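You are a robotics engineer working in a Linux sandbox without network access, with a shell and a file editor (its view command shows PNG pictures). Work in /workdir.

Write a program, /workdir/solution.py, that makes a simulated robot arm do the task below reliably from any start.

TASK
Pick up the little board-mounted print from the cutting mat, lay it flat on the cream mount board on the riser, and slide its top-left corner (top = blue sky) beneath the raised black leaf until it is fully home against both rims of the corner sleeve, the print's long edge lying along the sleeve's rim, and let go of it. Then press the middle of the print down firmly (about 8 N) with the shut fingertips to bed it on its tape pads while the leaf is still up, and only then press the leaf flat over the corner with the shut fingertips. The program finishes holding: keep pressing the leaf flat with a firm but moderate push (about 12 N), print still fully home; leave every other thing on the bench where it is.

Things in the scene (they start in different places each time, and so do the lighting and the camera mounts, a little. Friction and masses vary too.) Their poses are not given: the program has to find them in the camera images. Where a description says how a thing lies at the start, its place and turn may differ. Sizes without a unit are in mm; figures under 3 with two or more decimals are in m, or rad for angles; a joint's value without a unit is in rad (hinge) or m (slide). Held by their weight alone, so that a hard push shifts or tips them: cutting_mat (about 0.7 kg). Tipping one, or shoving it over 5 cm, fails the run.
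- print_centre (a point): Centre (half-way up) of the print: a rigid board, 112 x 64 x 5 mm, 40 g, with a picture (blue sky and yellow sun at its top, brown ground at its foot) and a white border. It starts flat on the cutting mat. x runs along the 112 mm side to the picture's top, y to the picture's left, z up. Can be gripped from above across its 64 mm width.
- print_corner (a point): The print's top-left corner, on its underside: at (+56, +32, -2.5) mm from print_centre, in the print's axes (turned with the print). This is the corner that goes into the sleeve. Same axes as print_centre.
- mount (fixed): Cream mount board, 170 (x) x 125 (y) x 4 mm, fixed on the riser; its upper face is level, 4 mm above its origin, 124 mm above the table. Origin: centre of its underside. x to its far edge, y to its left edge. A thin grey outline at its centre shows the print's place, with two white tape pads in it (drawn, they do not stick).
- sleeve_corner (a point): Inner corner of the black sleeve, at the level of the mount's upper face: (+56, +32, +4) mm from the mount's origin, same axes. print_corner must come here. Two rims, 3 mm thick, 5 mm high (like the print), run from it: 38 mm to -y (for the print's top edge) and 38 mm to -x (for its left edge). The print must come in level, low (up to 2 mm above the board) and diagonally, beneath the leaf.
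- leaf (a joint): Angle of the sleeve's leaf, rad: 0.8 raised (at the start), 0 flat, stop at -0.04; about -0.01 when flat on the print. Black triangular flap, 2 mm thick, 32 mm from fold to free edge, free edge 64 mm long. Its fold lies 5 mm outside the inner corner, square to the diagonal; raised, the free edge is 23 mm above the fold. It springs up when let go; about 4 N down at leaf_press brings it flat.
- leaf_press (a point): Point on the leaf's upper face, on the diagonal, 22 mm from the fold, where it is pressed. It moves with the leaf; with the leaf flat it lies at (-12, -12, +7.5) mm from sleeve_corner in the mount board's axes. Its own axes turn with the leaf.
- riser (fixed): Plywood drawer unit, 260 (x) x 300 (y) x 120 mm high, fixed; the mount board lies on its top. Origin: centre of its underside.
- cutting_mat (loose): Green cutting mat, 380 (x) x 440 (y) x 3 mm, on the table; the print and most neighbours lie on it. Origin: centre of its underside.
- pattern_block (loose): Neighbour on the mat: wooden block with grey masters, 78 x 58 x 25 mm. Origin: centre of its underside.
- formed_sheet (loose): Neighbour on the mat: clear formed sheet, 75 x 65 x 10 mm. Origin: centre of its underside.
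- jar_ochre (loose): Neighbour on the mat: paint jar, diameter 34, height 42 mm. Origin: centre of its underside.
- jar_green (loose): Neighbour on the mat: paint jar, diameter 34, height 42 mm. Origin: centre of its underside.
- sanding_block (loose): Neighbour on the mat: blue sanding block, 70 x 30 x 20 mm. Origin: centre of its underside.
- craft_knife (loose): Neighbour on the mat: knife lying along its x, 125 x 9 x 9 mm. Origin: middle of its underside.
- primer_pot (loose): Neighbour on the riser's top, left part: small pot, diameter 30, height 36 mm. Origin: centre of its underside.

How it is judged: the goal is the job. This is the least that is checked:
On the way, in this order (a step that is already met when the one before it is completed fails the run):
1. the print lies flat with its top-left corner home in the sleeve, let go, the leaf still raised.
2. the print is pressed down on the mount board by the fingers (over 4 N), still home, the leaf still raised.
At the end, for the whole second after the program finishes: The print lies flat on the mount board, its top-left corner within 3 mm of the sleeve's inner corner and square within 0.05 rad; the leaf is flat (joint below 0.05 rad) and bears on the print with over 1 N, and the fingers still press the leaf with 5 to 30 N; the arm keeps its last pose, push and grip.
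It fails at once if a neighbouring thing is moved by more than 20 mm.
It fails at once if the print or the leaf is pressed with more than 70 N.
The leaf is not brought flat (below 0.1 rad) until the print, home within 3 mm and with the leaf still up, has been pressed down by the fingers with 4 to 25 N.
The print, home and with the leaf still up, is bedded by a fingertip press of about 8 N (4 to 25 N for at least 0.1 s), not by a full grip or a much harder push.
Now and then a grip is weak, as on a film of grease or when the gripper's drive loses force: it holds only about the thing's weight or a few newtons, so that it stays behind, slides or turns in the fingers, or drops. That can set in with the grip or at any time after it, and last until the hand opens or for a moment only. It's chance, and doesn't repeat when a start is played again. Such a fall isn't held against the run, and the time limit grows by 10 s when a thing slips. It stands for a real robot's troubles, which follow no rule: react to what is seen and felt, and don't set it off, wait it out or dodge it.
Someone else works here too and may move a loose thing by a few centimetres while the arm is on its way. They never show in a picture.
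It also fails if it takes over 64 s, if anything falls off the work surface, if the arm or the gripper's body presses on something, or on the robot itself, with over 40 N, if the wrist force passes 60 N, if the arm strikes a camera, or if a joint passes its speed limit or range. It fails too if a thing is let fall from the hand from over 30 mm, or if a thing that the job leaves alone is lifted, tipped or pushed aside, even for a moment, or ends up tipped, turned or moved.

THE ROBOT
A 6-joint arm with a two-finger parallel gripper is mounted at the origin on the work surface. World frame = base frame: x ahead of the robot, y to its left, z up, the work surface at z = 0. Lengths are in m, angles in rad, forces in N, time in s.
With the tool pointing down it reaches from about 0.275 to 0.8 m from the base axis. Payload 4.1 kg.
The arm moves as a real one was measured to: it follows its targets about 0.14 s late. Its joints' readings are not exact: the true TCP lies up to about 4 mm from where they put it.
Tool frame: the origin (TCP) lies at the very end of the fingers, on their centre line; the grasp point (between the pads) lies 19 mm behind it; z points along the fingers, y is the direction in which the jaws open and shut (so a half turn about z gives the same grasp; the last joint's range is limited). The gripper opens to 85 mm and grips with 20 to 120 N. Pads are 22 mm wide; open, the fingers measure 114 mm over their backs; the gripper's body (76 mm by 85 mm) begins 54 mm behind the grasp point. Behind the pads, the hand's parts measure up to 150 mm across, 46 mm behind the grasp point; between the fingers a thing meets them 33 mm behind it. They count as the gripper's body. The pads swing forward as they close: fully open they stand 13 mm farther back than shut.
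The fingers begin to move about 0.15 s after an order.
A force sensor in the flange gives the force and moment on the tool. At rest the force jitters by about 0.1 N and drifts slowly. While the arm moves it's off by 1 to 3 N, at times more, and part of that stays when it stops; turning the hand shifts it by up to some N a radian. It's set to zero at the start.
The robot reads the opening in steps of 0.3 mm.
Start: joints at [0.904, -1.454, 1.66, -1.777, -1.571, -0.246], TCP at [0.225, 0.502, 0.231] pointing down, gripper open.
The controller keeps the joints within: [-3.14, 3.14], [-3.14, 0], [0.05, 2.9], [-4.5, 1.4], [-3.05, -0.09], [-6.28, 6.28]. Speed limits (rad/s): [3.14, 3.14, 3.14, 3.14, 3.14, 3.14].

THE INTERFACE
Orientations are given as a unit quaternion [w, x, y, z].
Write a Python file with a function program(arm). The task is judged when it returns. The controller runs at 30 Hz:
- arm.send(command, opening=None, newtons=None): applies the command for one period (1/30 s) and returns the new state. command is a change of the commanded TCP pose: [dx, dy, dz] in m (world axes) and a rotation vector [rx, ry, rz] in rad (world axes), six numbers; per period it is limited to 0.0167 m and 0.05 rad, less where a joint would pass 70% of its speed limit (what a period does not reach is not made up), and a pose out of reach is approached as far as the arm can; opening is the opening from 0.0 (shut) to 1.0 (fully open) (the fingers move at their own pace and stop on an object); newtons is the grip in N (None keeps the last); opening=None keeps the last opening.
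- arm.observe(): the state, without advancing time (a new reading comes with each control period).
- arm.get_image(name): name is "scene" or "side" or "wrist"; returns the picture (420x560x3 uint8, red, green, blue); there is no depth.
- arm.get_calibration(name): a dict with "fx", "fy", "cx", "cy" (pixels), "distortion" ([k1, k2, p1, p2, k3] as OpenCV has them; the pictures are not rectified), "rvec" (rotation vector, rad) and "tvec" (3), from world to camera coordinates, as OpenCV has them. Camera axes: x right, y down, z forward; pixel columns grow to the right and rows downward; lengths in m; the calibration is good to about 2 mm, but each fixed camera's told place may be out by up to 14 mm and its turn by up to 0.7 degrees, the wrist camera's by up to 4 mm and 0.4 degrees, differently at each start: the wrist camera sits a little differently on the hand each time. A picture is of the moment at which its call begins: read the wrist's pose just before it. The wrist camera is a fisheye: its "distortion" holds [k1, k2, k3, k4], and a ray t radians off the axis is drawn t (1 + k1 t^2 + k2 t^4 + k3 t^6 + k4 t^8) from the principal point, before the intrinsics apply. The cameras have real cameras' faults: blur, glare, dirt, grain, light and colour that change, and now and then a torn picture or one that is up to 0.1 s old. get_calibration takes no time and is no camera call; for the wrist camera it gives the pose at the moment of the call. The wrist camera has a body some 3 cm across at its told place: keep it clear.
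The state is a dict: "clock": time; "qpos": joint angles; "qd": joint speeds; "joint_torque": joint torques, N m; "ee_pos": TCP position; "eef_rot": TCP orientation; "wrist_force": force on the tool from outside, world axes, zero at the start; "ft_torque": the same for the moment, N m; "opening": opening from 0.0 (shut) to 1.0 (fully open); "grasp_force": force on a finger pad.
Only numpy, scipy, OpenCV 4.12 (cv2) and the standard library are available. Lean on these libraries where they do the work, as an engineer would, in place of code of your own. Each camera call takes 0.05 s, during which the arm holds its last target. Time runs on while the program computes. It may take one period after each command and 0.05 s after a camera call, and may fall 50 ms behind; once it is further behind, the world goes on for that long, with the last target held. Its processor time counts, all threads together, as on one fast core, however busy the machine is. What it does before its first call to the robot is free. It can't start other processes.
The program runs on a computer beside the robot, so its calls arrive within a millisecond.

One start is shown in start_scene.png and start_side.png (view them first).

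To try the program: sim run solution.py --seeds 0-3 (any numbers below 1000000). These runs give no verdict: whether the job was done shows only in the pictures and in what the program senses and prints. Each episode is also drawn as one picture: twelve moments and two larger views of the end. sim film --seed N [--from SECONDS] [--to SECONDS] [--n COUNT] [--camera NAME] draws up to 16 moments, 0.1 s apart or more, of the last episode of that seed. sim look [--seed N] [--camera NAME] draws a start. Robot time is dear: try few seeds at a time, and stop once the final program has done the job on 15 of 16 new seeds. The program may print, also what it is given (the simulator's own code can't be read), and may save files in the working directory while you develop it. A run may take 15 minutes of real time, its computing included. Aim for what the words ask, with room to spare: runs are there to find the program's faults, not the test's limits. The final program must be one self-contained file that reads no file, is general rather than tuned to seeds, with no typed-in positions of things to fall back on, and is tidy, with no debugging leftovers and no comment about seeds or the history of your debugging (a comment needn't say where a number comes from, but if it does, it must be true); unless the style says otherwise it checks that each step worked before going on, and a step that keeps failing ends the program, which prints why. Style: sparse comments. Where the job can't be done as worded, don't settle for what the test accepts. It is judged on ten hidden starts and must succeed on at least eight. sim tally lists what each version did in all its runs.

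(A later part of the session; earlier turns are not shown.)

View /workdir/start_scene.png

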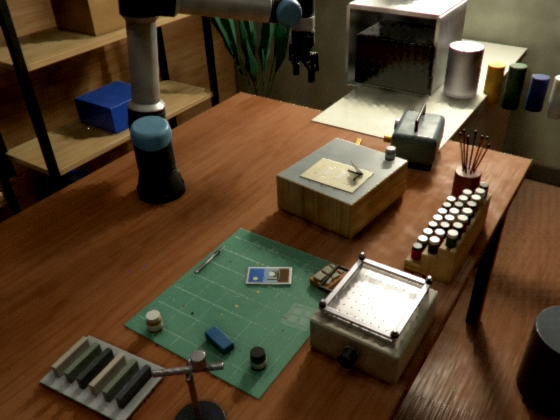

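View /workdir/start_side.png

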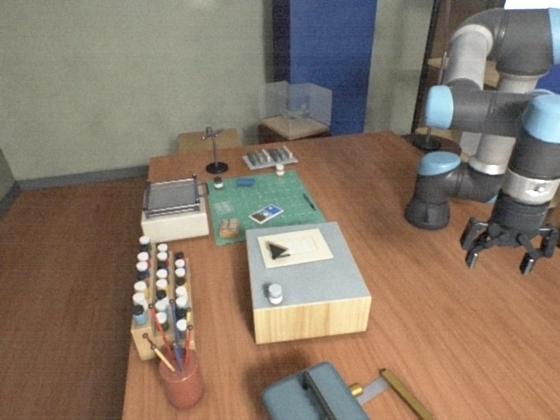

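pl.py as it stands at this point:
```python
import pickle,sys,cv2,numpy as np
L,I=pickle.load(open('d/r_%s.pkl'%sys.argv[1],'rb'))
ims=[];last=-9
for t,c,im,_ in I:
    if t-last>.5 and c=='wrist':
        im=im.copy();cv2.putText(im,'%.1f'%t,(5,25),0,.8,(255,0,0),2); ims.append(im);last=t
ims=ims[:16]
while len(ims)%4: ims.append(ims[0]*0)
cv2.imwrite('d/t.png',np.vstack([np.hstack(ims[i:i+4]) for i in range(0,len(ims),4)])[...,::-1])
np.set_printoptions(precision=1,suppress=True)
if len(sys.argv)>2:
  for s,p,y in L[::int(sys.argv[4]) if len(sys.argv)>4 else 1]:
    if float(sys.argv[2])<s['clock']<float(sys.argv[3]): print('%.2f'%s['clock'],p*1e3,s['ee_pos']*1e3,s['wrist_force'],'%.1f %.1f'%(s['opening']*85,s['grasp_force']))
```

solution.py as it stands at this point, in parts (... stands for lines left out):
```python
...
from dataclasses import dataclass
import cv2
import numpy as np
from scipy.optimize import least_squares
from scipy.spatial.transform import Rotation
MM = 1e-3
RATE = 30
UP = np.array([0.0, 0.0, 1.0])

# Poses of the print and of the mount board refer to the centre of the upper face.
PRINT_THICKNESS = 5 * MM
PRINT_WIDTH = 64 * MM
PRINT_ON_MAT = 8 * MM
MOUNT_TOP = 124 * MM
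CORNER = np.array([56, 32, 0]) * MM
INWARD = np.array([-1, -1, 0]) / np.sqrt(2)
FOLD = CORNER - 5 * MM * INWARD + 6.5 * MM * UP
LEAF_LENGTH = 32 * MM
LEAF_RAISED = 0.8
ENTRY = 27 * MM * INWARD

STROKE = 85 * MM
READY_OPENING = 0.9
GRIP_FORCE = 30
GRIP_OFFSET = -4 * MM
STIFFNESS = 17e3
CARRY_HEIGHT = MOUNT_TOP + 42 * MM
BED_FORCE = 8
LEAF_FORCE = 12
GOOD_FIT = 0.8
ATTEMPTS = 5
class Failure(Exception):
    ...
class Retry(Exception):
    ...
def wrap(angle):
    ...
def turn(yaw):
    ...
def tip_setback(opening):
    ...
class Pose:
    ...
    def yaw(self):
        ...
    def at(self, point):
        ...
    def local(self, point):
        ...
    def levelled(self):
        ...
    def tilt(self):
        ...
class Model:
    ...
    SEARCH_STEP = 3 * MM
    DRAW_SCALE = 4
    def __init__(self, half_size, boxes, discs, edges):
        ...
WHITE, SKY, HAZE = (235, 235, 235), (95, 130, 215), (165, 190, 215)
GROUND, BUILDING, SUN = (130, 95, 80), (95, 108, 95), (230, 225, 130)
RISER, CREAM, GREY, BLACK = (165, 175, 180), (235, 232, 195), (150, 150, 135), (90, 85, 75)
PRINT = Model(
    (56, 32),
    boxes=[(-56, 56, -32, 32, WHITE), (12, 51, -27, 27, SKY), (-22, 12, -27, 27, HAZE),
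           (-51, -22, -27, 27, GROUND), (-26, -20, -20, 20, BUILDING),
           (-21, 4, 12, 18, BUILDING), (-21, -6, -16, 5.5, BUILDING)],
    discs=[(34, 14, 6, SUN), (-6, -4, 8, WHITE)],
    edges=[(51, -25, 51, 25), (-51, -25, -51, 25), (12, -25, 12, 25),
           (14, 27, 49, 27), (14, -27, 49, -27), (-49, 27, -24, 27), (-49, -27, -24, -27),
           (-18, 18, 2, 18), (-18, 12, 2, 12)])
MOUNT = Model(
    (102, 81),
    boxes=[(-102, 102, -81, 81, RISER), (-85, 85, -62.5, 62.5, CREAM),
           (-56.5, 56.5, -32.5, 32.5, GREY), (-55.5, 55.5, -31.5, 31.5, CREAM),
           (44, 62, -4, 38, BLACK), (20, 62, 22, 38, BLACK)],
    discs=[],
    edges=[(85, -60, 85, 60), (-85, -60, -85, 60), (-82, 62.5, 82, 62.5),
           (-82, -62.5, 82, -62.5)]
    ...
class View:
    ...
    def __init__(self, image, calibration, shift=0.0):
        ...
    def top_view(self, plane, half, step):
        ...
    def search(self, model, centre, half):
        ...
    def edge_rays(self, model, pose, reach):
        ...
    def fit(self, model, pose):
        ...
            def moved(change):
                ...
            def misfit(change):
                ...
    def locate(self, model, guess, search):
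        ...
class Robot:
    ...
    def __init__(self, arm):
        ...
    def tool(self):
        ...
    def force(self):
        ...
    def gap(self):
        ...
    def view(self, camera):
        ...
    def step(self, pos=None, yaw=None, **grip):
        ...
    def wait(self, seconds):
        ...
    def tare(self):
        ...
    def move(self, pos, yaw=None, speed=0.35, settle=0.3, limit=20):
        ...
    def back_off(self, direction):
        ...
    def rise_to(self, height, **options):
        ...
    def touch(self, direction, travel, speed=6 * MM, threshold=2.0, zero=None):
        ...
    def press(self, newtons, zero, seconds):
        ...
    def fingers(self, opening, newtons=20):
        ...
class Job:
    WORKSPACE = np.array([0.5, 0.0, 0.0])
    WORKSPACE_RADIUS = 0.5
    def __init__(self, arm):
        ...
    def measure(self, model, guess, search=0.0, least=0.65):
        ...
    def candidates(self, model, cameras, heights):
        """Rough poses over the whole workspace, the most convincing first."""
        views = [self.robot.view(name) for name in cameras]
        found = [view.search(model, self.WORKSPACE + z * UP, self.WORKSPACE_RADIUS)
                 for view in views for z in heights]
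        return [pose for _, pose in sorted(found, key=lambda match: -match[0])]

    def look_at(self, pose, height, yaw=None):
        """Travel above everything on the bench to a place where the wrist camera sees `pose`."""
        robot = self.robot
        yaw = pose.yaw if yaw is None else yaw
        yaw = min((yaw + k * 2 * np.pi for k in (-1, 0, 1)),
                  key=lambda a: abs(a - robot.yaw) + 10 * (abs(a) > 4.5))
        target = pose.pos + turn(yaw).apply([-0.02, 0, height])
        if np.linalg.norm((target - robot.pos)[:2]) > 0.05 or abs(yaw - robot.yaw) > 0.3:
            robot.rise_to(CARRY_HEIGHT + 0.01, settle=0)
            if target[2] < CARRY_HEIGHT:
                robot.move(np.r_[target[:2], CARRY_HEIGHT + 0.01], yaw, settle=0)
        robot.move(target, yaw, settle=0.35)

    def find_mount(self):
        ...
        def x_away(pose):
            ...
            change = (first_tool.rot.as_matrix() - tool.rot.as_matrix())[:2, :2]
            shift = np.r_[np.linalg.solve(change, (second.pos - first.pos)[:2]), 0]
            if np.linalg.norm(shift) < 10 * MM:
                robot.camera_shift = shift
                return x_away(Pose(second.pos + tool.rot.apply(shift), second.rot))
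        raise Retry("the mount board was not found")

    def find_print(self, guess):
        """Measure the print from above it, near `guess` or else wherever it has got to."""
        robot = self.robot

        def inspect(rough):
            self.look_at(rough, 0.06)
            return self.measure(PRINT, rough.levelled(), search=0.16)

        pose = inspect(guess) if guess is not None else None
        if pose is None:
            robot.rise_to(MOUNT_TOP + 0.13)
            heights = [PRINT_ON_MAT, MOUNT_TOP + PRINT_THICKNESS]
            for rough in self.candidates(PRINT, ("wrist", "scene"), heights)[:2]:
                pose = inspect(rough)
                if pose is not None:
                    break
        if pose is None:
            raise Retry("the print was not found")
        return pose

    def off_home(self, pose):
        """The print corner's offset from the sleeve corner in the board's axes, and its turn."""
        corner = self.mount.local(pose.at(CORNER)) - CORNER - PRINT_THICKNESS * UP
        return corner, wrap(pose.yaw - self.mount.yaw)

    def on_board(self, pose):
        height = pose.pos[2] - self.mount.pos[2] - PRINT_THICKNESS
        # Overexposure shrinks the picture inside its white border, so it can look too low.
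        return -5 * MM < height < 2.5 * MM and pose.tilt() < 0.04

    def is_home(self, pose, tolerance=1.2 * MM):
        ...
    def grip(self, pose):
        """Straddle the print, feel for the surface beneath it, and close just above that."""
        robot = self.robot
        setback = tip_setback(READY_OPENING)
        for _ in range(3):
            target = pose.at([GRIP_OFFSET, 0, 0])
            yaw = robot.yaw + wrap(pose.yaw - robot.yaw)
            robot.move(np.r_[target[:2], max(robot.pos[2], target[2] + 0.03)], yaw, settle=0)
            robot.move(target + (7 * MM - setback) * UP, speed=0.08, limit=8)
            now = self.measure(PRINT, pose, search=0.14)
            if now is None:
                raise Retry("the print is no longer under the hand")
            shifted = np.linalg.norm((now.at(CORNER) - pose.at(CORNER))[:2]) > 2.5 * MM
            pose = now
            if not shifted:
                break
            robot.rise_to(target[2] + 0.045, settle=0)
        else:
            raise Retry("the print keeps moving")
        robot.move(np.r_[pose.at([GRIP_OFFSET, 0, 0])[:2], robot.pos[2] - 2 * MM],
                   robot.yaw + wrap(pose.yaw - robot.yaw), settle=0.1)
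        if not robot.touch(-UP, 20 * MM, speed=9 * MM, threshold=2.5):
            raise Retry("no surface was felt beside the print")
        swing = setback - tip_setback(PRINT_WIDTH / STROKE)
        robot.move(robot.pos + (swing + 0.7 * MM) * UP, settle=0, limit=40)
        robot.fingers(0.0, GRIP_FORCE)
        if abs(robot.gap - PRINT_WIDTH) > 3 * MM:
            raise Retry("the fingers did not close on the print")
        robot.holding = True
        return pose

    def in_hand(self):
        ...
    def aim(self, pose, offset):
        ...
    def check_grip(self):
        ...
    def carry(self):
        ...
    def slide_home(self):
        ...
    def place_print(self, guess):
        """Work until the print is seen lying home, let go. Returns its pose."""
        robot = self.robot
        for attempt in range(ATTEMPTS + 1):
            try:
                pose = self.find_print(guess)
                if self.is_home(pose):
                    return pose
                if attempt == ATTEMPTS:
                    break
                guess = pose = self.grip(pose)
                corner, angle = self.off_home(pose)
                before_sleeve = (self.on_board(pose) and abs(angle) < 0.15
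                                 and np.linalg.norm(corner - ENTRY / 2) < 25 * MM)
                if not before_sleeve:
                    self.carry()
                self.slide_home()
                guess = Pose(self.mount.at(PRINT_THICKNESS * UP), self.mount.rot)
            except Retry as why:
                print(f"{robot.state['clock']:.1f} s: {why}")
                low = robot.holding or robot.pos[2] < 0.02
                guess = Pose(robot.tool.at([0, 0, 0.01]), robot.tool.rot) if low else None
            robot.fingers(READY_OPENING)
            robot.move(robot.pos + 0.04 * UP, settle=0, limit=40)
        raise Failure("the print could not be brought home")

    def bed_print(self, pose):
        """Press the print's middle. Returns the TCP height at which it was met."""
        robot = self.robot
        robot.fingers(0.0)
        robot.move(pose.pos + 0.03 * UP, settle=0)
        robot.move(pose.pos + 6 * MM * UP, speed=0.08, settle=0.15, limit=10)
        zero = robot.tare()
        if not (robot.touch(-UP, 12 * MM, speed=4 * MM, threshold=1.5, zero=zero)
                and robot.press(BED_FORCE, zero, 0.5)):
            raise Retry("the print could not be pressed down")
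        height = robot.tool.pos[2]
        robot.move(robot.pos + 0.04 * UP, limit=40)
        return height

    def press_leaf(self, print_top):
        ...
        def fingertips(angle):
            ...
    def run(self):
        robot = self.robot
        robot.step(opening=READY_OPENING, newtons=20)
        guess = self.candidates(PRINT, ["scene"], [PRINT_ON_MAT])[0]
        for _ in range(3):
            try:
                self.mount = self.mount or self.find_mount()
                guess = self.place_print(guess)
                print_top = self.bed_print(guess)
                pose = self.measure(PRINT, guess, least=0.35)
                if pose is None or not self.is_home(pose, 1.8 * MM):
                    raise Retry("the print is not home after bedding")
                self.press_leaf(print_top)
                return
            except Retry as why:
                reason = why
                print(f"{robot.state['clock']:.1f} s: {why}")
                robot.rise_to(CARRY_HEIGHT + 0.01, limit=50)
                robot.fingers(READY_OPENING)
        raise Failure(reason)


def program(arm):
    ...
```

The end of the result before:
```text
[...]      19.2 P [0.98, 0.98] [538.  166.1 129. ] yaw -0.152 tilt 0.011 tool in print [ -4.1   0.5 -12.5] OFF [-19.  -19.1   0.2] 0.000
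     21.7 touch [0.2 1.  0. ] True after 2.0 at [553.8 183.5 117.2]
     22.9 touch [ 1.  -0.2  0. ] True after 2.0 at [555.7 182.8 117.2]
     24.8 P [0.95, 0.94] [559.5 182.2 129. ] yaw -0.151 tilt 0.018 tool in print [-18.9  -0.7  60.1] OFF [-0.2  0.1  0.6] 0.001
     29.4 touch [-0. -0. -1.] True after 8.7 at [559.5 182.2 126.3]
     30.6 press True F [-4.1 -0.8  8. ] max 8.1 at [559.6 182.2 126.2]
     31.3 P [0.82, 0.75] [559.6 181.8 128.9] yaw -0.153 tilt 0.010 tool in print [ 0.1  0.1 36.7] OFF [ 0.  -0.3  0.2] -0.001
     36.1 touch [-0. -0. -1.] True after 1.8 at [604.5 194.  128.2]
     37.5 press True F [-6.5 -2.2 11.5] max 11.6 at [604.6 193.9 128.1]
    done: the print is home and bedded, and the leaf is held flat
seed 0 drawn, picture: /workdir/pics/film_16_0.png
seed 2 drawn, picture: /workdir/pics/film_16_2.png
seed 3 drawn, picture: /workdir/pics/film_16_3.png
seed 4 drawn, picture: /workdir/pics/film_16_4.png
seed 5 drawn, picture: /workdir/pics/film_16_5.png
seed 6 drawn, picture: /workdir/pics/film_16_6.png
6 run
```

```bash
cd /workdir; python3 - <<'E'
s=open('solution.py').read()
def rep(a,b):
    global s
    assert s.count(a)==1,a
    s=s.replace(a,b)
rep("MOUNT_TOP = 124 * MM\n","MOUNT_TOP = 124 * MM\nPRINT_ON_BOARD = MOUNT_TOP + PRINT_THICKNESS\n")
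a=s.index("    def find_print"); b=s.index("    def off_home")
s=s[:a]+'''    def sightings(self, guess):
        """Places where the print may be: as expected, under the hand, anywhere in reach."""
        robot = self.robot
        heights = (PRINT_ON_MAT, PRINT_ON_BOARD)
        if guess is not None:
            yield guess
        robot.wait(0.3)
        view = robot.view("wrist")
        for z in heights:
            if z < robot.pos[2]:
                below = Pose(np.r_[robot.tool.at([0.03, 0, 0])[:2], z], robot.tool.rot)
                quality, pose = view.locate(PRINT, below, 0.25)
                if quality > 0.6:
                    yield pose
        robot.rise_to(MOUNT_TOP + 0.13)
        yield from self.candidates(PRINT, ("wrist", "scene"), heights)[:2]

    def find_print(self, guess):
        for rough in self.sightings(guess):
            self.look_at(rough, 0.06)
            pose = self.measure(PRINT, rough.levelled(), search=0.16)
            if pose is not None:
                return pose
        raise Retry("the print was not found")

'''+s[b:]
rep('''    def look_at(self''','''    def descent_speed(self, pose, usual):
        """Low beside the riser the hand may meet it, so there it goes slowly enough to stop."""
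        near = np.linalg.norm((pose.pos - self.mount.pos)[:2]) < 0.25
        return 0.03 if near and pose.pos[2] < MOUNT_TOP / 2 else usual

    def look_at(self''')
rep('''yaw, settle=0)
        robot.move(target, yaw, settle=0.35)''','''yaw, settle=0)
        speed = self.descent_speed(pose, 0.35) if self.mount else 0.35
        robot.move(target, yaw, speed, settle=0.35, limit=12)''')
rep('''            robot.move(np.r_[target[:2], max(robot.pos[2], target[2] + 0.03)], yaw, settle=0)
            robot.move(target + (7 * MM - setback) * UP, speed=0.08, limit=8)''','''            robot.move(np.r_[target[:2], max(robot.pos[2], target[2] + 0.03)], yaw, settle=0)
            robot.move(target + (7 * MM - setback) * UP, speed=self.descent_speed(pose, 0.08),
                       limit=8)''')
rep("abs(robot.gap - PRINT_WIDTH) > 3 * MM","abs(robot.gap - PRINT_WIDTH) > 4 * MM")
rep('''                low = robot.holding or robot.pos[2] < 0.02
                guess = Pose(robot.tool.at([0, 0, 0.01]), robot.tool.rot) if low else None
''','''                guess = None
''')
rep("guess = pose = self.grip(pose)","pose = self.grip(pose)")
rep('''        robot.fingers(0.0)
        robot.move(pose.pos + 0.03 * UP, settle=0)
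        robot.move(pose.pos + 6 * MM * UP, speed=0.08, settle=0.15, limit=10)
''','''        robot.step(opening=0.0)
        robot.move(pose.pos + 0.035 * UP, settle=0)
        robot.fingers(0.0)
        robot.move(np.r_[pose.pos[:2], PRINT_ON_BOARD + 5 * MM], speed=0.08, settle=0.2, limit=10)
''')
rep("robot.touch(-UP, 12 * MM, speed=4 * MM, threshold=1.5, zero=zero)","robot.touch(-UP, 11 * MM, speed=5 * MM, zero=zero)")
rep('''        robot.move(robot.pos + 0.04 * UP, limit=40)
        return height''','''        robot.move(robot.pos + 0.012 * UP, settle=0, limit=40)
        robot.move(pose.levelled().at([-0.05, 0, 0.05]), settle=0.35)
        pose = self.measure(PRINT, pose)
        if pose is None or not self.is_home(pose, 1.8 * MM):
            raise Retry("the print is not home after bedding")
        return height''')
rep('''                print_top = self.bed_print(guess)
                pose = self.measure(PRINT, guess, least=0.35)
                if pose is None or not self.is_home(pose, 1.8 * MM):
                    raise Retry("the print is not home after bedding")
                self.press_leaf(print_top)
''','''                self.press_leaf(self.bed_print(guess))
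''')
rep("pose.tilt() < 0.04","pose.tilt() < 0.045")
open('solution.py','w').write(s)
E
cat > inject.py <<'E'

_st2=Robot.step
INJ={'done':False,'n':0}
MODES={'42698':lambda r:r.pos[2]>.16 and r.pos[1]>-.09,'42204':lambda r:r.pos[2]>.16 and r.pos[1]>0.09,'41484':lambda r:.12<r.pos[2]<.145 and r.pos[1]>.1,'42151':lambda r:r.pos[2]>.16 and r.pos[1]>-.03}
def step2(self,*a,**k):
    key='%d'%(abs(self.arm.get_calibration('scene')['tvec'][0])*1e5)
    if not INJ['done'] and self.holding and MODES[key](self):
        INJ['done']=True; INJ['n']=4; k['opening']=0.8; print(' INJECT',self.state['clock'],self.pos*1e3)
    elif INJ['n']:
        INJ['n']-=1
        if not INJ['n']: k['opening']=0.0
    _st2(self,*a,**k)
Robot.step=step2
E
cat solution.py hooks.py inject.py > devi.py; sim run devi.py --seeds 1,2,3,6
```

```text
seed 1: ran (53.46 s, 2.02 s of it while the program computed)
  peaks (forces smoothed over 0.04 s; joint_speed as a share of its limit): {'wrist_N': 17.4, 'joint_speed': 0.42}
  printed:
    key 42698
     4.0 M [1.0, 1.0] [537.8 199.2 121.6] yaw 0.134 tilt 0.005 
     5.9 M [1.0, 1.0] [539.8 205.2 121.7] yaw 0.133 tilt 0.006 
     shift [ 1.4 -4.2  0. ] [541.7 201.2 121.7] yaw 0.133 tilt 0.000
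     9.1 P [1.0, 1.0] [ 484.1 -111.9    6.2] yaw -2.134 tilt 0.018 tool in print [-22.3   8.4  62.3]
     11.0 P [1.0, 1.0] [ 483.5 -111.3    6.1] yaw -2.134 tilt 0.013 tool in print [-3.8  0.8 -2.8]
     13.0 touch [-0. -0. -1.] True after 10.5 at [ 485.7 -107.9   -9.2]
     14.4 P [0.98, 0.99] [ 483.  -110.9   50.7] yaw -2.132 tilt 0.012 tool in print [ -4.1   0.8 -10.5]
     INJECT 15.7917 [488.7 -83.2 166. ]
    16.2 s: the print slipped out of the fingers
     23.2 P [1.0, 1.0] [499.5 -20.7   5.4] yaw -0.744 tilt 0.049 tool in print [-17.   -2.2  60.4]
     26.4 P [1.0, 1.0] [499.3 -20.7   5.4] yaw -0.744 tilt 0.045 tool in print [-3.9  0.3 -2.8]
     28.2 touch [-0. -0. -1.] True after 9.5 at [496.3 -18.   -9.1]
     29.6 P [0.99, 0.99] [499.  -21.3  49.9] yaw -0.743 tilt 0.044 tool in print [-4.5  0.9 -9.5]
     31.7 P [0.99, 1.0] [525.4 179.2 175.4] yaw 0.135 tilt 0.043 tool in print [-4.4  0.8 -9.3] OFF [-19.1 -19.6  49.4] 0.001
     34.0 touch [-0. -0. -1.] True after 3.1 at [521.2 179.7 118.1]
     34.1 P [0.99, 0.99] [525.5 179.8 127.7] yaw 0.134 tilt 0.035 tool in print [-4.2  0.8 -9.5] OFF [-18.9 -19.1   0.2] 0.000
     36.7 touch [-0.1  1.   0. ] True after 2.2 at [535.6 201.1 118.9]
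     37.9 touch [1.  0.1 0. ] True after 1.9 at [537.5 201.  118.9]
     39.8 P [0.94, 0.95] [541.5 201.1 126.1] yaw 0.135 tilt 0.009 tool in print [-19.9  -0.4  60.5] OFF [-0.3 -0.  -1. ] 0.001
     43.4 touch [-0. -0. -1.] True after 7.7 at [541.5 201.1 126.3]
     44.6 press True F [-3.3 -1.1  8.1] max 8.1 at [541.6 201.1 126.3]
     45.8 P [0.97, 0.97] [541.4 201.7 126.1] yaw 0.135 tilt 0.008 tool in print [-49.9  -1.   50.1] OFF [-0.3  0.5 -0.7] 0.002
     50.7 touch [-0. -0. -1.] True after 1.8 at [581.4 225.3 128.2]
     52.2 press True F [-6.4 -2.6 11.7] max 11.8 at [581.5 225.1 128.2]
    done: the print is home and bedded, and the leaf is held flat
seed 2: ran (47.08 s, 2.52 s of it while the program computed)
  peaks (forces smoothed over 0.04 s; joint_speed as a share of its limit): {'wrist_N': 19.18, 'joint_speed': 0.4}
  printed:
    key 42204
     3.9 M [0.44, 0.96, 0.95] [528.1 181.  120.6] yaw -0.461 tilt 0.005 
     6.0 M [0.99, 0.99] [526.9 184.4 120.7] yaw -0.462 tilt 0.001 
     shift [2.6 0.1 0. ] [529.2 183.3 120.7] yaw -0.462 tilt 0.000
     8.4 P [0.32, 0.96, 0.96] [ 453.9 -178.8    4.1] yaw -1.628 tilt 0.009 tool in print [-36.   -7.1  64.2]
     10.5 P [0.98, 0.97] [ 453.6 -178.5    4.8] yaw -1.627 tilt 0.012 tool in print [-3.7  0.3 -3.5]
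     12.2 touch [-0. -0. -1.] True after 8.4 at [ 453.8 -174.5   -9.1]
     13.6 P [0.89, 0.97] [ 453.9 -178.5   49.2] yaw -1.628 tilt 0.011 tool in print [-4.  -0.3 -8.9]
     INJECT 15.325 [488.8  91.6 166. ]
    15.7 s: the print slipped out of the fingers
     18.2 P [1.0, 1.0] [500.3 138.6 125.6] yaw -0.568 tilt 0.024 tool in print [-18.9  -1.3  60.3] OFF [ -2.8 -59.   -0.2] -0.106
     20.1 P [1.0, 1.0] [500.1 138.8 125.5] yaw -0.569 tilt 0.010 tool in print [-3.7 -0.1 -2.6] OFF [ -3.1 -58.9  -0.2] -0.107
     22.0 touch [-0. -0. -1.] True after 9.5 at [496.7 141.  111.3]
     23.4 P [1.0, 1.0] [500.2 139.1 170.3] yaw -0.570 tilt 0.006 tool in print [-4.  -0.2 -9.7]
     24.5 P [1.0, 1.0] [503.6 174.9 175.6] yaw -0.464 tilt 0.005 tool in print [-3.9 -0.2 -9.6] OFF [-19.2 -19.   50. ] -0.002
     27.0 touch [-0. -0. -1.] True after 4.4 at [500.  176.2 115.7]
     27.1 P [1.0, 1.0] [503.7 174.7 125.5] yaw -0.463 tilt 0.010 tool in print [-3.9 -0.2 -9.7] OFF [-19.  -19.1  -0.3] -0.001
     29.9 touch [0.4 0.9 0. ] True after 2.8 at [524.2 186.3 116.5]
     31.7 touch [ 0.9 -0.4  0. ] False after 4.5 at [528.1 184.  116.5]
     33.6 P [0.95, 0.94] [528.8 183.8 125.1] yaw -0.462 tilt 0.019 tool in print [-18.8  -1.3  60.8] OFF [-0.6  0.3 -0.6] 0.000
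     37.2 touch [-0. -0. -1.] True after 7.6 at [528.8 183.8 126.4]
     38.3 press True F [-3.6 -0.5  7.8] max 8.0 at [528.9 183.8 126.3]
     39.5 P [0.97, 0.97] [529.1 184.2 125.4] yaw -0.462 tilt 0.018 tool in print [-49.3  -1.   50.4] OFF [-0.5  0.8  0.3] -0.000
     44.4 touch [-0. -0. -1.] True after 1.8 at [575.6 180.9 128.3]
     45.8 press True F [-7.1 -2.  11.9] max 11.9 at [575.6 180.9 128.2]
    done: the print is home and bedded, and the leaf is held flat
seed 3: ran (43.72 s, 2.25 s of it while the program computed)
  peaks (forces smoothed over 0.04 s; joint_speed as a share of its limit): {'wrist_N': 35.8, 'joint_speed': 0.43}
  printed:
    key 41484
     4.0 M [0.99, 0.99] [507.6 173.7 122.6] yaw -0.190 tilt 0.006 
     6.0 M [1.0, 1.0] [510.  174.3 122.7] yaw -0.190 tilt 0.005 
     shift [-0.6 -1.6  0. ] [509.1 172.8 122.7] yaw -0.190 tilt 0.000
     8.6 P [1.0, 1.0] [ 467.6 -247.8    6.5] yaw -0.291 tilt 0.006 tool in print [-11.8  -3.4  61.6]
     10.3 P [1.0, 1.0] [ 467.9 -247.7    6.6] yaw -0.291 tilt 0.004 tool in print [-4.2 -0.1 -2.9]
     12.3 touch [-0. -0. -1.] True after 10.8 at [ 464.  -246.6   -9.2]
     13.8 P [1.0, 1.0] [ 467.6 -248.7   51.1] yaw -0.290 tilt 0.005 tool in print [ -4.   1. -11.]
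     16.3 P [1.0, 1.0] [486.6 156.6 177. ] yaw -0.189 tilt 0.005 tool in print [ -4.    0.9 -11. ] OFF [-19.  -20.1  49. ] 0.001
     INJECT 17.1167 [482.9 159.3 144.5]
    17.5 s: the print slipped out of the fingers
     20.0 P [1.0, 1.0] [486.  152.5 127.4] yaw -0.190 tilt 0.008 tool in print [-19.8  -0.6  60.1] OFF [-18.8 -24.3  -0.4] -0.001
     21.9 P [1.0, 1.0] [485.9 152.4 127.6] yaw -0.190 tilt 0.004 tool in print [-3.9  0.2 -3. ] OFF [-18.8 -24.5  -0.1] -0.001
     23.9 touch [-0. -0. -1.] True after 11.3 at [482.  153.1 111.3]
     24.6 P [1.0, 1.0] [485.9 151.3 127.6] yaw -0.190 tilt 0.005 tool in print [ -4.    1.  -11.6] OFF [-18.7 -25.5  -0.2] -0.000
     27.2 touch [0.2 1.  0. ] True after 1.9 at [503.4 174.8 116.5]
     28.4 touch [ 1.  -0.2  0. ] True after 1.8 at [505.1 174.  116.5]
     30.3 P [0.94, 0.94] [508.8 172.8 127.3] yaw -0.190 tilt 0.003 tool in print [-19.5   0.   60.5] OFF [-0.3 -0.1 -0.3] -0.000
     33.9 touch [-0. -0. -1.] True after 7.5 at [508.8 172.8 126.5]
     34.9 press True F [-3.4 -0.8  8.1] max 8.1 at [508.9 172.8 126.4]
     36.1 P [0.98, 0.97] [508.9 173.3 127.3] yaw -0.189 tilt 0.010 tool in print [-49.6  -0.8  50.4] OFF [-0.3  0.5 -0.1] 0.001
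     41.0 touch [-0. -0. -1.] True after 1.8 at [554.4 183.  128.4]
     42.4 press True F [-6.7 -2.2 12. ] max 12.0 at [554.4 182.9 128.3]
    done: the print is home and bedded, and the leaf is held flat
seed 6: stopped at 64.00 s: out of time (64.0 s, 15.57 s of it while the program computed)
  peaks (forces smoothed over 0.04 s; joint_speed as a share of its limit): {'wrist_N': 11.54, 'joint_speed': 0.58}
  printed:
    key 42151
     4.0 M [0.53, 1.0, 1.0] [559.6 182.3 123.9] yaw -0.153 tilt 0.010 
     6.1 M [0.98, 0.98] [559.8 182.1 123.9] yaw -0.152 tilt 0.004 
     shift [-0.2 -0.   0. ] [559.6 182.1 123.9] yaw -0.152 tilt 0.000
     8.7 P [1.0, 1.0] [ 563.5 -237.     7.4] yaw -1.270 tilt 0.010 tool in print [-24.6   0.2  60.9]
     10.6 P [1.0, 1.0] [ 563.1 -237.1    7.7] yaw -1.271 tilt 0.010 tool in print [-4.   0.4 -3.1]
     12.7 touch [-0. -0. -1.] True after 12.0 at [ 561.9 -233.3   -9.5]
     14.1 P [0.99, 0.97] [ 562.7 -237.3   52.3] yaw -1.270 tilt 0.011 tool in print [ -4.2   0.4 -12.3]
     INJECT 15.6167 [547.1 -21.8 166. ]
    16.0 s: the print slipped out of the fingers
     19.3 P [0.63, 0.44, 0.47, 0.43, 0.6, 0.52, 0.53, 0.41, 0.62, 0.53, 0.52, 0.51, 0.64, 0.59, 0.51, 0.53] None 
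     26.1 P [0.4, 0.37, 0.43, 0.48, 0.4, 0.37, 0.37, 0.4, 0.4, 0.4, 0.46, 0.35, 0.47, 0.43, 0.36, 0.48] None 
     30.1 P [0.79, 0.61, 0.32, 0.42, 0.78, 0.52, 0.48, 0.44] [ 532.9 -286.5   18.4] yaw 0.014 tilt 0.037 tool in print [-18.1   2.4  50.3]
     32.3 P [0.82, 0.8] [ 534.6 -286.6   15. ] yaw 0.012 tilt 0.023 tool in print [-5.7  0.1  0.6]
     35.3 touch [-0. -0. -1.] False after 20.0 at [ 530.6 -286.6   -6.5]
    35.3 s: no surface was felt beside the print
     44.0 P [0.59, 0.36, 0.3, 0.27, 0.58, 0.42, 0.35, 0.35, 0.54, 0.31, 0.29, 0.29, 0.53, 0.35, 0.37, 0.29] None 
     48.8 P [0.58, 0.56, 0.44, 0.39, 0.65, 0.6, 0.45, 0.43, 0.6, 0.41, 0.4, 0.42, 0.64, 0.61, 0.48, 0.41] None 
    48.8 s: the print was not found
     58.0 P [0.5, 0.41, 0.37, 0.36, 0.56, 0.36, 0.38, 0.35, 0.58, 0.34, 0.33, 0.33, 0.62, 0.34, 0.37, 0.36] None 
     60.8 P [0.39, 0.43, 0.42, 0.4, 0.43, 0.36, 0.42, 0.41, 0.36, 0.48, 0.44, 0.34, 0.35, 0.48, 0.44, 0.32] None 
    60.8 s: the print was not found
seed 1 drawn, picture: /workdir/pics/film_20_1.png
seed 2 drawn, picture: /workdir/pics/film_20_2.png
seed 3 drawn, picture: /workdir/pics/film_20_3.png
seed 6 drawn, picture: /workdir/pics/film_20_6.png
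4 run
```

View /workdir/pics/film_20_6.png

```bash
cd /workdir; python3 pl.py 41484 17.0 19.5 1; python3 pl.py 42204 29.9 32.5 3
```

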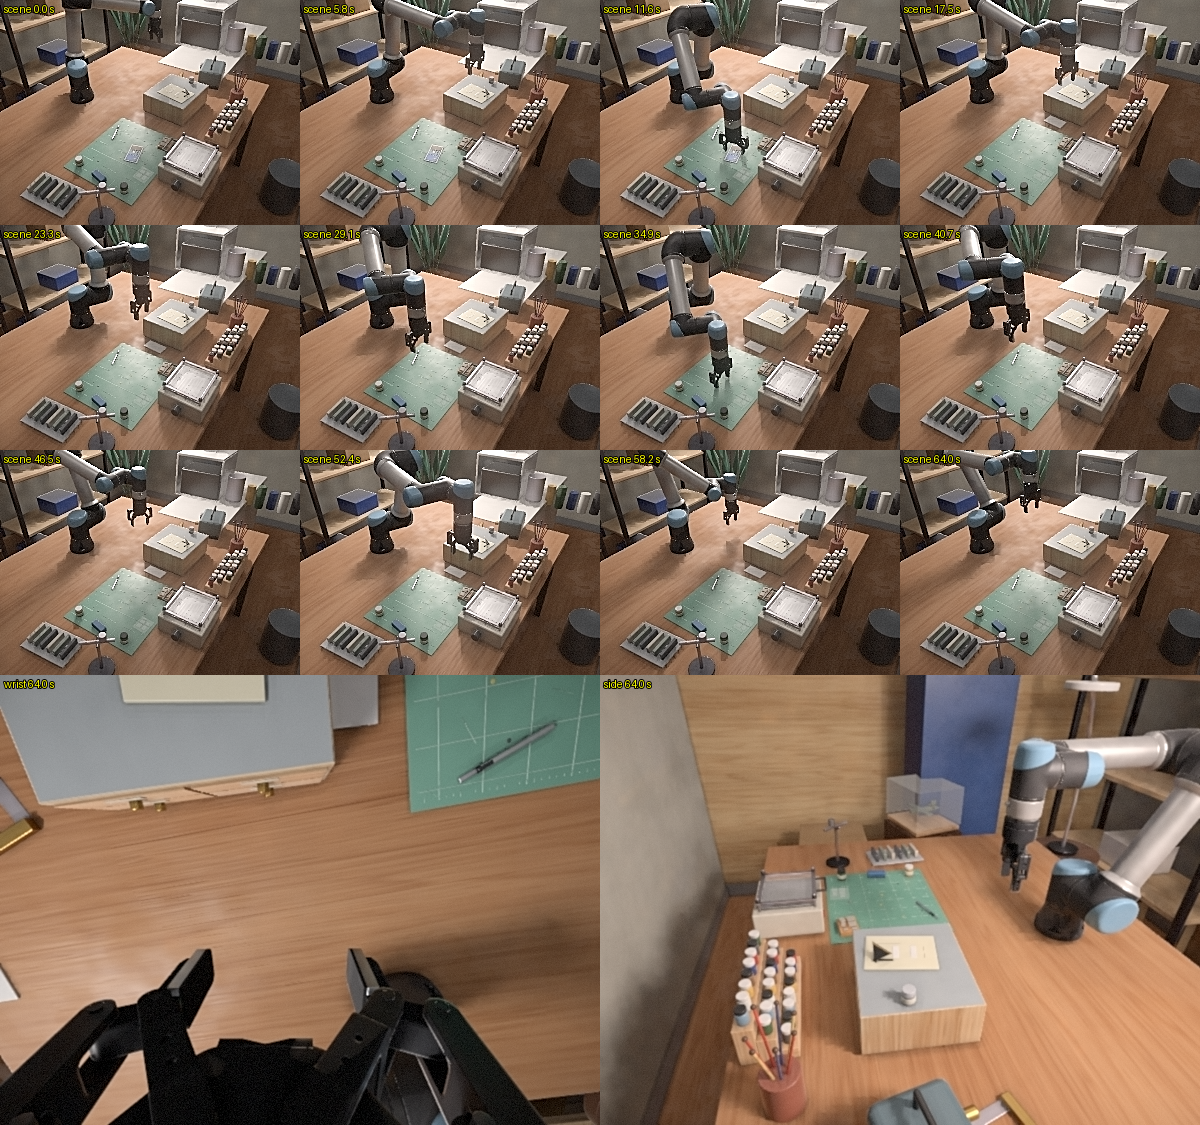

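```text
17.02 [482.9 159.3 151.3] [482.9 159.3 159.2] [ 0.5 -1.1  0.2] 62.5 32.9
17.05 [482.9 159.3 149. ] [482.9 159.3 157.3] [ 0.2 -0.7  0.3] 62.5 32.9
17.08 [482.9 159.3 146.8] [482.9 159.3 155.2] [ 0.5 -0.5  0.4] 62.5 32.9
17.12 [482.9 159.3 144.5] [482.9 159.3 153. ] [ 0.6 -1.2 -0.2] 62.5 32.9
17.15 [482.9 159.3 142.2] [482.9 159.3 150.8] [ 0.5 -0.7 -0.9] 62.5 32.8
17.18 [482.9 159.3 140. ] [482.9 159.3 148.6] [ 0.6 -0.4 -1. ] 62.5 32.9
17.22 [482.9 159.3 137.7] [482.9 159.3 146.4] [ 0.5 -1.2 -0.1] 62.5 32.9
17.25 [482.9 159.3 135.4] [482.9 159.3 144.1] [ 0.2 -1.9 -1.3] 62.5 32.9
17.28 [482.9 159.3 133.2] [482.9 159.3 141.9] [ 0.4 -1.8 -1.6] 63.8 1.2
17.32 [482.9 159.3 130.9] [482.9 159.3 139.6] [ 0.3 -1.7 -0.7] 67.3 0.0
17.35 [482.9 159.3 128.7] [482.9 159.3 137.4] [ 0.3 -1.5 -0.1] 67.9 0.0
17.38 [482.9 159.3 126.6] [482.9 159.3 135.1] [-0.1 -1.8 -0.3] 67.9 0.0
17.42 [482.9 159.3 124.7] [482.9 159.3 132.8] [ 0.1 -1.9 -0.5] 66.6 0.0
17.45 [482.9 159.3 123.1] [482.9 159.3 130.7] [ 0.4 -1.5 -1.2] 62.1 0.0
17.48 [482.9 159.3 122. ] [482.9 159.3 128.6] [ 0.4 -1.4 -0.9] 57.4 0.0
17.52 [482.9 159.3 122. ] [482.9 159.3 126.7] [ 0.2 -0.9 -1.4] 52.6 0.0
17.55 [482.9 159.3 122. ] [482.8 159.3 125.1] [-0.2 -1.5 -0.9] 47.5 0.0
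17.58 [482.9 159.3 122. ] [483.  159.2 124.1] [-4.9 -9.1 34.3] 42.7 17.2
17.62 [482.9 159.3 122. ] [484.  158.8 124.7] [ -5.5 -10.2  41.7] 37.9 20.8
17.65 [482.9 159.3 122. ] [484.6 158.8 125. ] [ 1.4  3.8 26.3] 36.9 13.9
17.68 [482.9 159.3 122. ] [484.5 159.4 124.6] [ 2.3  3.8 20.1] 41.3 9.8
17.72 [482.9 159.3 122. ] [484.1 159.6 124.1] [ 1.4  2.1 12.6] 46.1 6.0
17.75 [482.9 159.3 122. ] [483.7 159.5 123.4] [ 1.  -0.6  3.4] 50.9 1.6
17.78 [482.9 159.3 122. ] [483.2 159.4 122.7] [ 0.2 -0.9 -0.9] 56.0 0.0
17.82 [482.9 159.3 122. ] [482.9 159.3 122.3] [ 0.1 -0.9 -0.3] 60.8 0.0
17.85 [482.9 159.3 122. ] [482.9 159.3 122.1] [ 0.2 -0.7 -0. ] 65.5 0.0
17.88 [482.9 159.3 122. ] [482.9 159.3 122.1] [ 0.5 -1.2 -0.5] 70.3 0.0
17.92 [482.9 159.3 122. ] [482.9 159.3 122. ] [ 0.4 -0.9 -0.3] 74.8 0.0
17.95 [482.9 159.3 122. ] [482.9 159.3 122. ] [ 0.2 -0.9 -0.2] 76.5 0.0
17.98 [482.9 159.3 122. ] [482.9 159.3 122. ] [ 0.3 -1.2 -0.3] 76.5 0.0
18.02 [482.9 159.3 122. ] [482.9 159.3 122. ] [ 0.1 -1.3 -0.2] 76.5 0.0
18.05 [482.9 159.3 122. ] [482.9 159.3 122. ] [ 0.2 -1.1 -0.4] 76.5 0.0
18.08 [482.9 159.3 122.2] [482.9 159.3 122. ] [ 0.5 -1.2 -0. ] 76.5 0.0
18.12 [482.9 159.3 122.8] [482.9 159.3 122. ] [-0.  -1.3 -0.1] 76.5 0.0
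18.15 [482.9 159.3 124.5] [482.8 159.3 122.1] [ 0.5 -1.4 -0.1] 76.5 0.0
18.18 [482.9 159.3 127.8] [482.8 159.3 122.4] [ 0.7 -1.8 -0.8] 76.5 0.0
18.22 [482.9 159.3 132.6] [482.8 159.3 123.2] [ 1.1 -1.8 -0.8] 76.5 0.0
18.25 [482.9 159.3 138.7] [482.7 159.3 124.7] [ 1.  -1.  -1.8] 76.5 0.0
18.28 [482.9 159.3 145.3] [482.6 159.3 127.4] [ 0.9 -1.  -1.7] 76.5 0.0
18.32 [482.9 159.3 151.4] [482.6 159.3 131.1] [ 1.  -0.4 -0.4] 76.5 0.0
18.35 [482.9 159.3 156.3] [482.7 159.3 135.8] [ 0.3 -0.2 -0.8] 76.5 0.0
18.38 [482.9 159.3 159.5] [482.9 159.3 141. ] [-0.2 -1.5  0.1] 76.5 0.0
18.42 [482.9 159.3 161.2] [483.  159.3 146.2] [-1.1 -0.8  0.3] 76.5 0.0
18.45 [482.9 159.3 161.9] [483.1 159.3 150.8] [ 0.1 -0.3  0.7] 76.5 0.0
18.48 [482.9 159.3 162. ] [483.2 159.4 154.5] [ 0.3 -0.5  1.1] 76.5 0.0
18.52 [482.9 159.3 162. ] [483.2 159.4 157.3] [ 1.1 -1.8  1.4] 76.5 0.0
18.55 [482.9 159.3 162. ] [483.2 159.4 159.1] [ 0.8 -0.7 -0.1] 76.5 0.0
18.58 [482.9 159.3 162. ] [483.1 159.3 160.3] [ 0.3 -1.3 -0.5] 76.5 0.0
18.62 [482.9 159.3 162. ] [483.1 159.3 161. ] [ 0.5 -0.7 -0.2] 76.5 0.0
18.65 [482.9 159.3 162. ] [483.  159.3 161.4] [ 0.3 -0.9 -0.5] 76.5 0.0
18.68 [482.9 159.3 162. ] [483.  159.3 161.6] [ 0.1 -0.9 -0.7] 76.5 0.0
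18.72 [482.9 159.3 162. ] [482.9 159.3 161.8] [-0.  -1.  -0.5] 76.5 0.0
18.75 [482.9 159.3 162. ] [482.9 159.3 161.9] [ 0.1 -1.1 -0.8] 76.5 0.0
18.78 [482.9 159.3 162. ] [482.9 159.3 161.9] [ 0.3 -1.  -0.9] 76.5 0.0
19.28 [482.8 159.3 162.1] [482.9 159.3 162. ] [ 0.2 -0.9 -0.8] 76.5 0.0
19.32 [482.4 159.2 162.7] [482.9 159.3 162. ] [ 0.3 -1.  -0.5] 76.5 0.0
19.35 [481.5 159.1 164.2] [482.8 159.3 162.1] [ 0.  -1.  -0.8] 76.5 0.0
19.38 [479.8 158.7 166.8] [482.6 159.2 162.3] [ 0.6 -1.5 -1.1] 76.5 0.0
19.42 [477.4 158.3 170.4] [482.1 159.1 163. ] [ 0.7 -1.7 -1.1] 76.5 0.0
19.45 [474.6 157.7 174.7] [481.2 159.  164.2] [ 0.4 -1.1 -1.5] 76.5 0.0
19.48 [471.8 157.2 179. ] [479.8 158.7 166.3] [ 1.2 -1.8 -2.2] 76.5 0.0
29.95 [524.2 186.3 116.5] [524.2 186.4 116.4] [-3.3 -2.8  0.1] 63.2 14.7
30.05 [524.1 186.1 116.5] [524.2 186.2 116.5] [-1.9 -1.9  0.1] 63.2 14.7
30.15 [524.  186.  116.5] [524.1 186.1 116.5] [-1.8 -0.8 -0.3] 63.2 14.8
30.25 [524.  186.  116.5] [524.  186.  116.5] [-1.9 -0.7 -0.3] 63.2 14.8
30.35 [524.  186.  116.5] [524.  186.  116.5] [-1.8 -0.9 -0.1] 63.2 14.8
30.45 [524.3 185.9 116.5] [524.  186.  116.5] [-1.7 -1.  -0.1] 63.2 14.8
30.55 [524.6 185.7 116.5] [524.2 185.9 116.5] [-1.7 -0.6 -0.4] 63.2 14.8
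30.65 [525.  185.5 116.5] [524.5 185.7 116.5] [-2.2 -0.9 -0.3] 63.2 14.8
30.75 [525.3 185.3 116.5] [524.8 185.6 116.5] [-1.8 -0.8 -0.4] 63.2 14.8
30.85 [525.7 185.1 116.5] [525.2 185.4 116.5] [-1.8 -0.6 -0.6] 63.2 14.8
30.95 [526.1 185.  116.5] [525.5 185.2 116.5] [-2.3 -0.8 -0.5] 63.2 14.8
31.05 [526.4 184.8 116.5] [525.8 185.  116.5] [-2.4 -0.7 -0.6] 63.2 14.8
31.15 [526.8 184.6 116.5] [526.2 184.9 116.5] [-2.5 -0.2 -0.2] 63.2 14.8
31.25 [527.1 184.4 116.5] [526.6 184.7 116.5] [-2.4 -0.6 -0.2] 63.2 14.8
31.35 [527.5 184.3 116.5] [526.9 184.5 116.5] [-2.6 -0.6 -0.3] 63.2 14.8
31.45 [527.8 184.1 116.5] [527.3 184.4 116.5] [-2.5 -0.  -0.3] 63.2 14.8
31.55 [528.1 184.  116.5] [527.6 184.2 116.5] [-2.7 -0.  -0.6] 63.2 14.8
31.65 [528.1 184.  116.5] [527.9 184.1 116.5] [-2.1 -0.2 -0.1] 63.2 14.8
31.75 [528.1 184.  116.5] [527.9 184.  116.5] [-2.2 -0.6 -0.1] 63.2 14.8
31.85 [528.1 184.2 116.1] [528.  184.1 116.4] [-2.8 -0.2  0.3] 63.2 14.8
31.95 [528.2 184.2 115.9] [528.  184.1 116.2] [-3.1 -1.2  0.6] 63.2 14.9
32.05 [528.2 184.2 115.9] [528.1 184.1 116. ] [-3.1 -1.5  0.6] 63.2 15.1
32.15 [528.2 184.2 115.9] [528.1 184.1 116. ] [-4.3 -1.8  2.7] 62.8 21.3
32.25 [528.2 184.2 115.9] [528.1 184.2 116. ] [-1.9 -0.6 -0.2] 68.6 0.0
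32.35 [528.2 184.2 115.9] [528.2 184.2 116. ] [-2.  -0.5 -0. ] 76.5 0.0
32.45 [528.2 184.2 116.1] [528.2 184.2 115.9] [-1.7 -0.3  0.1] 76.5 0.0
```

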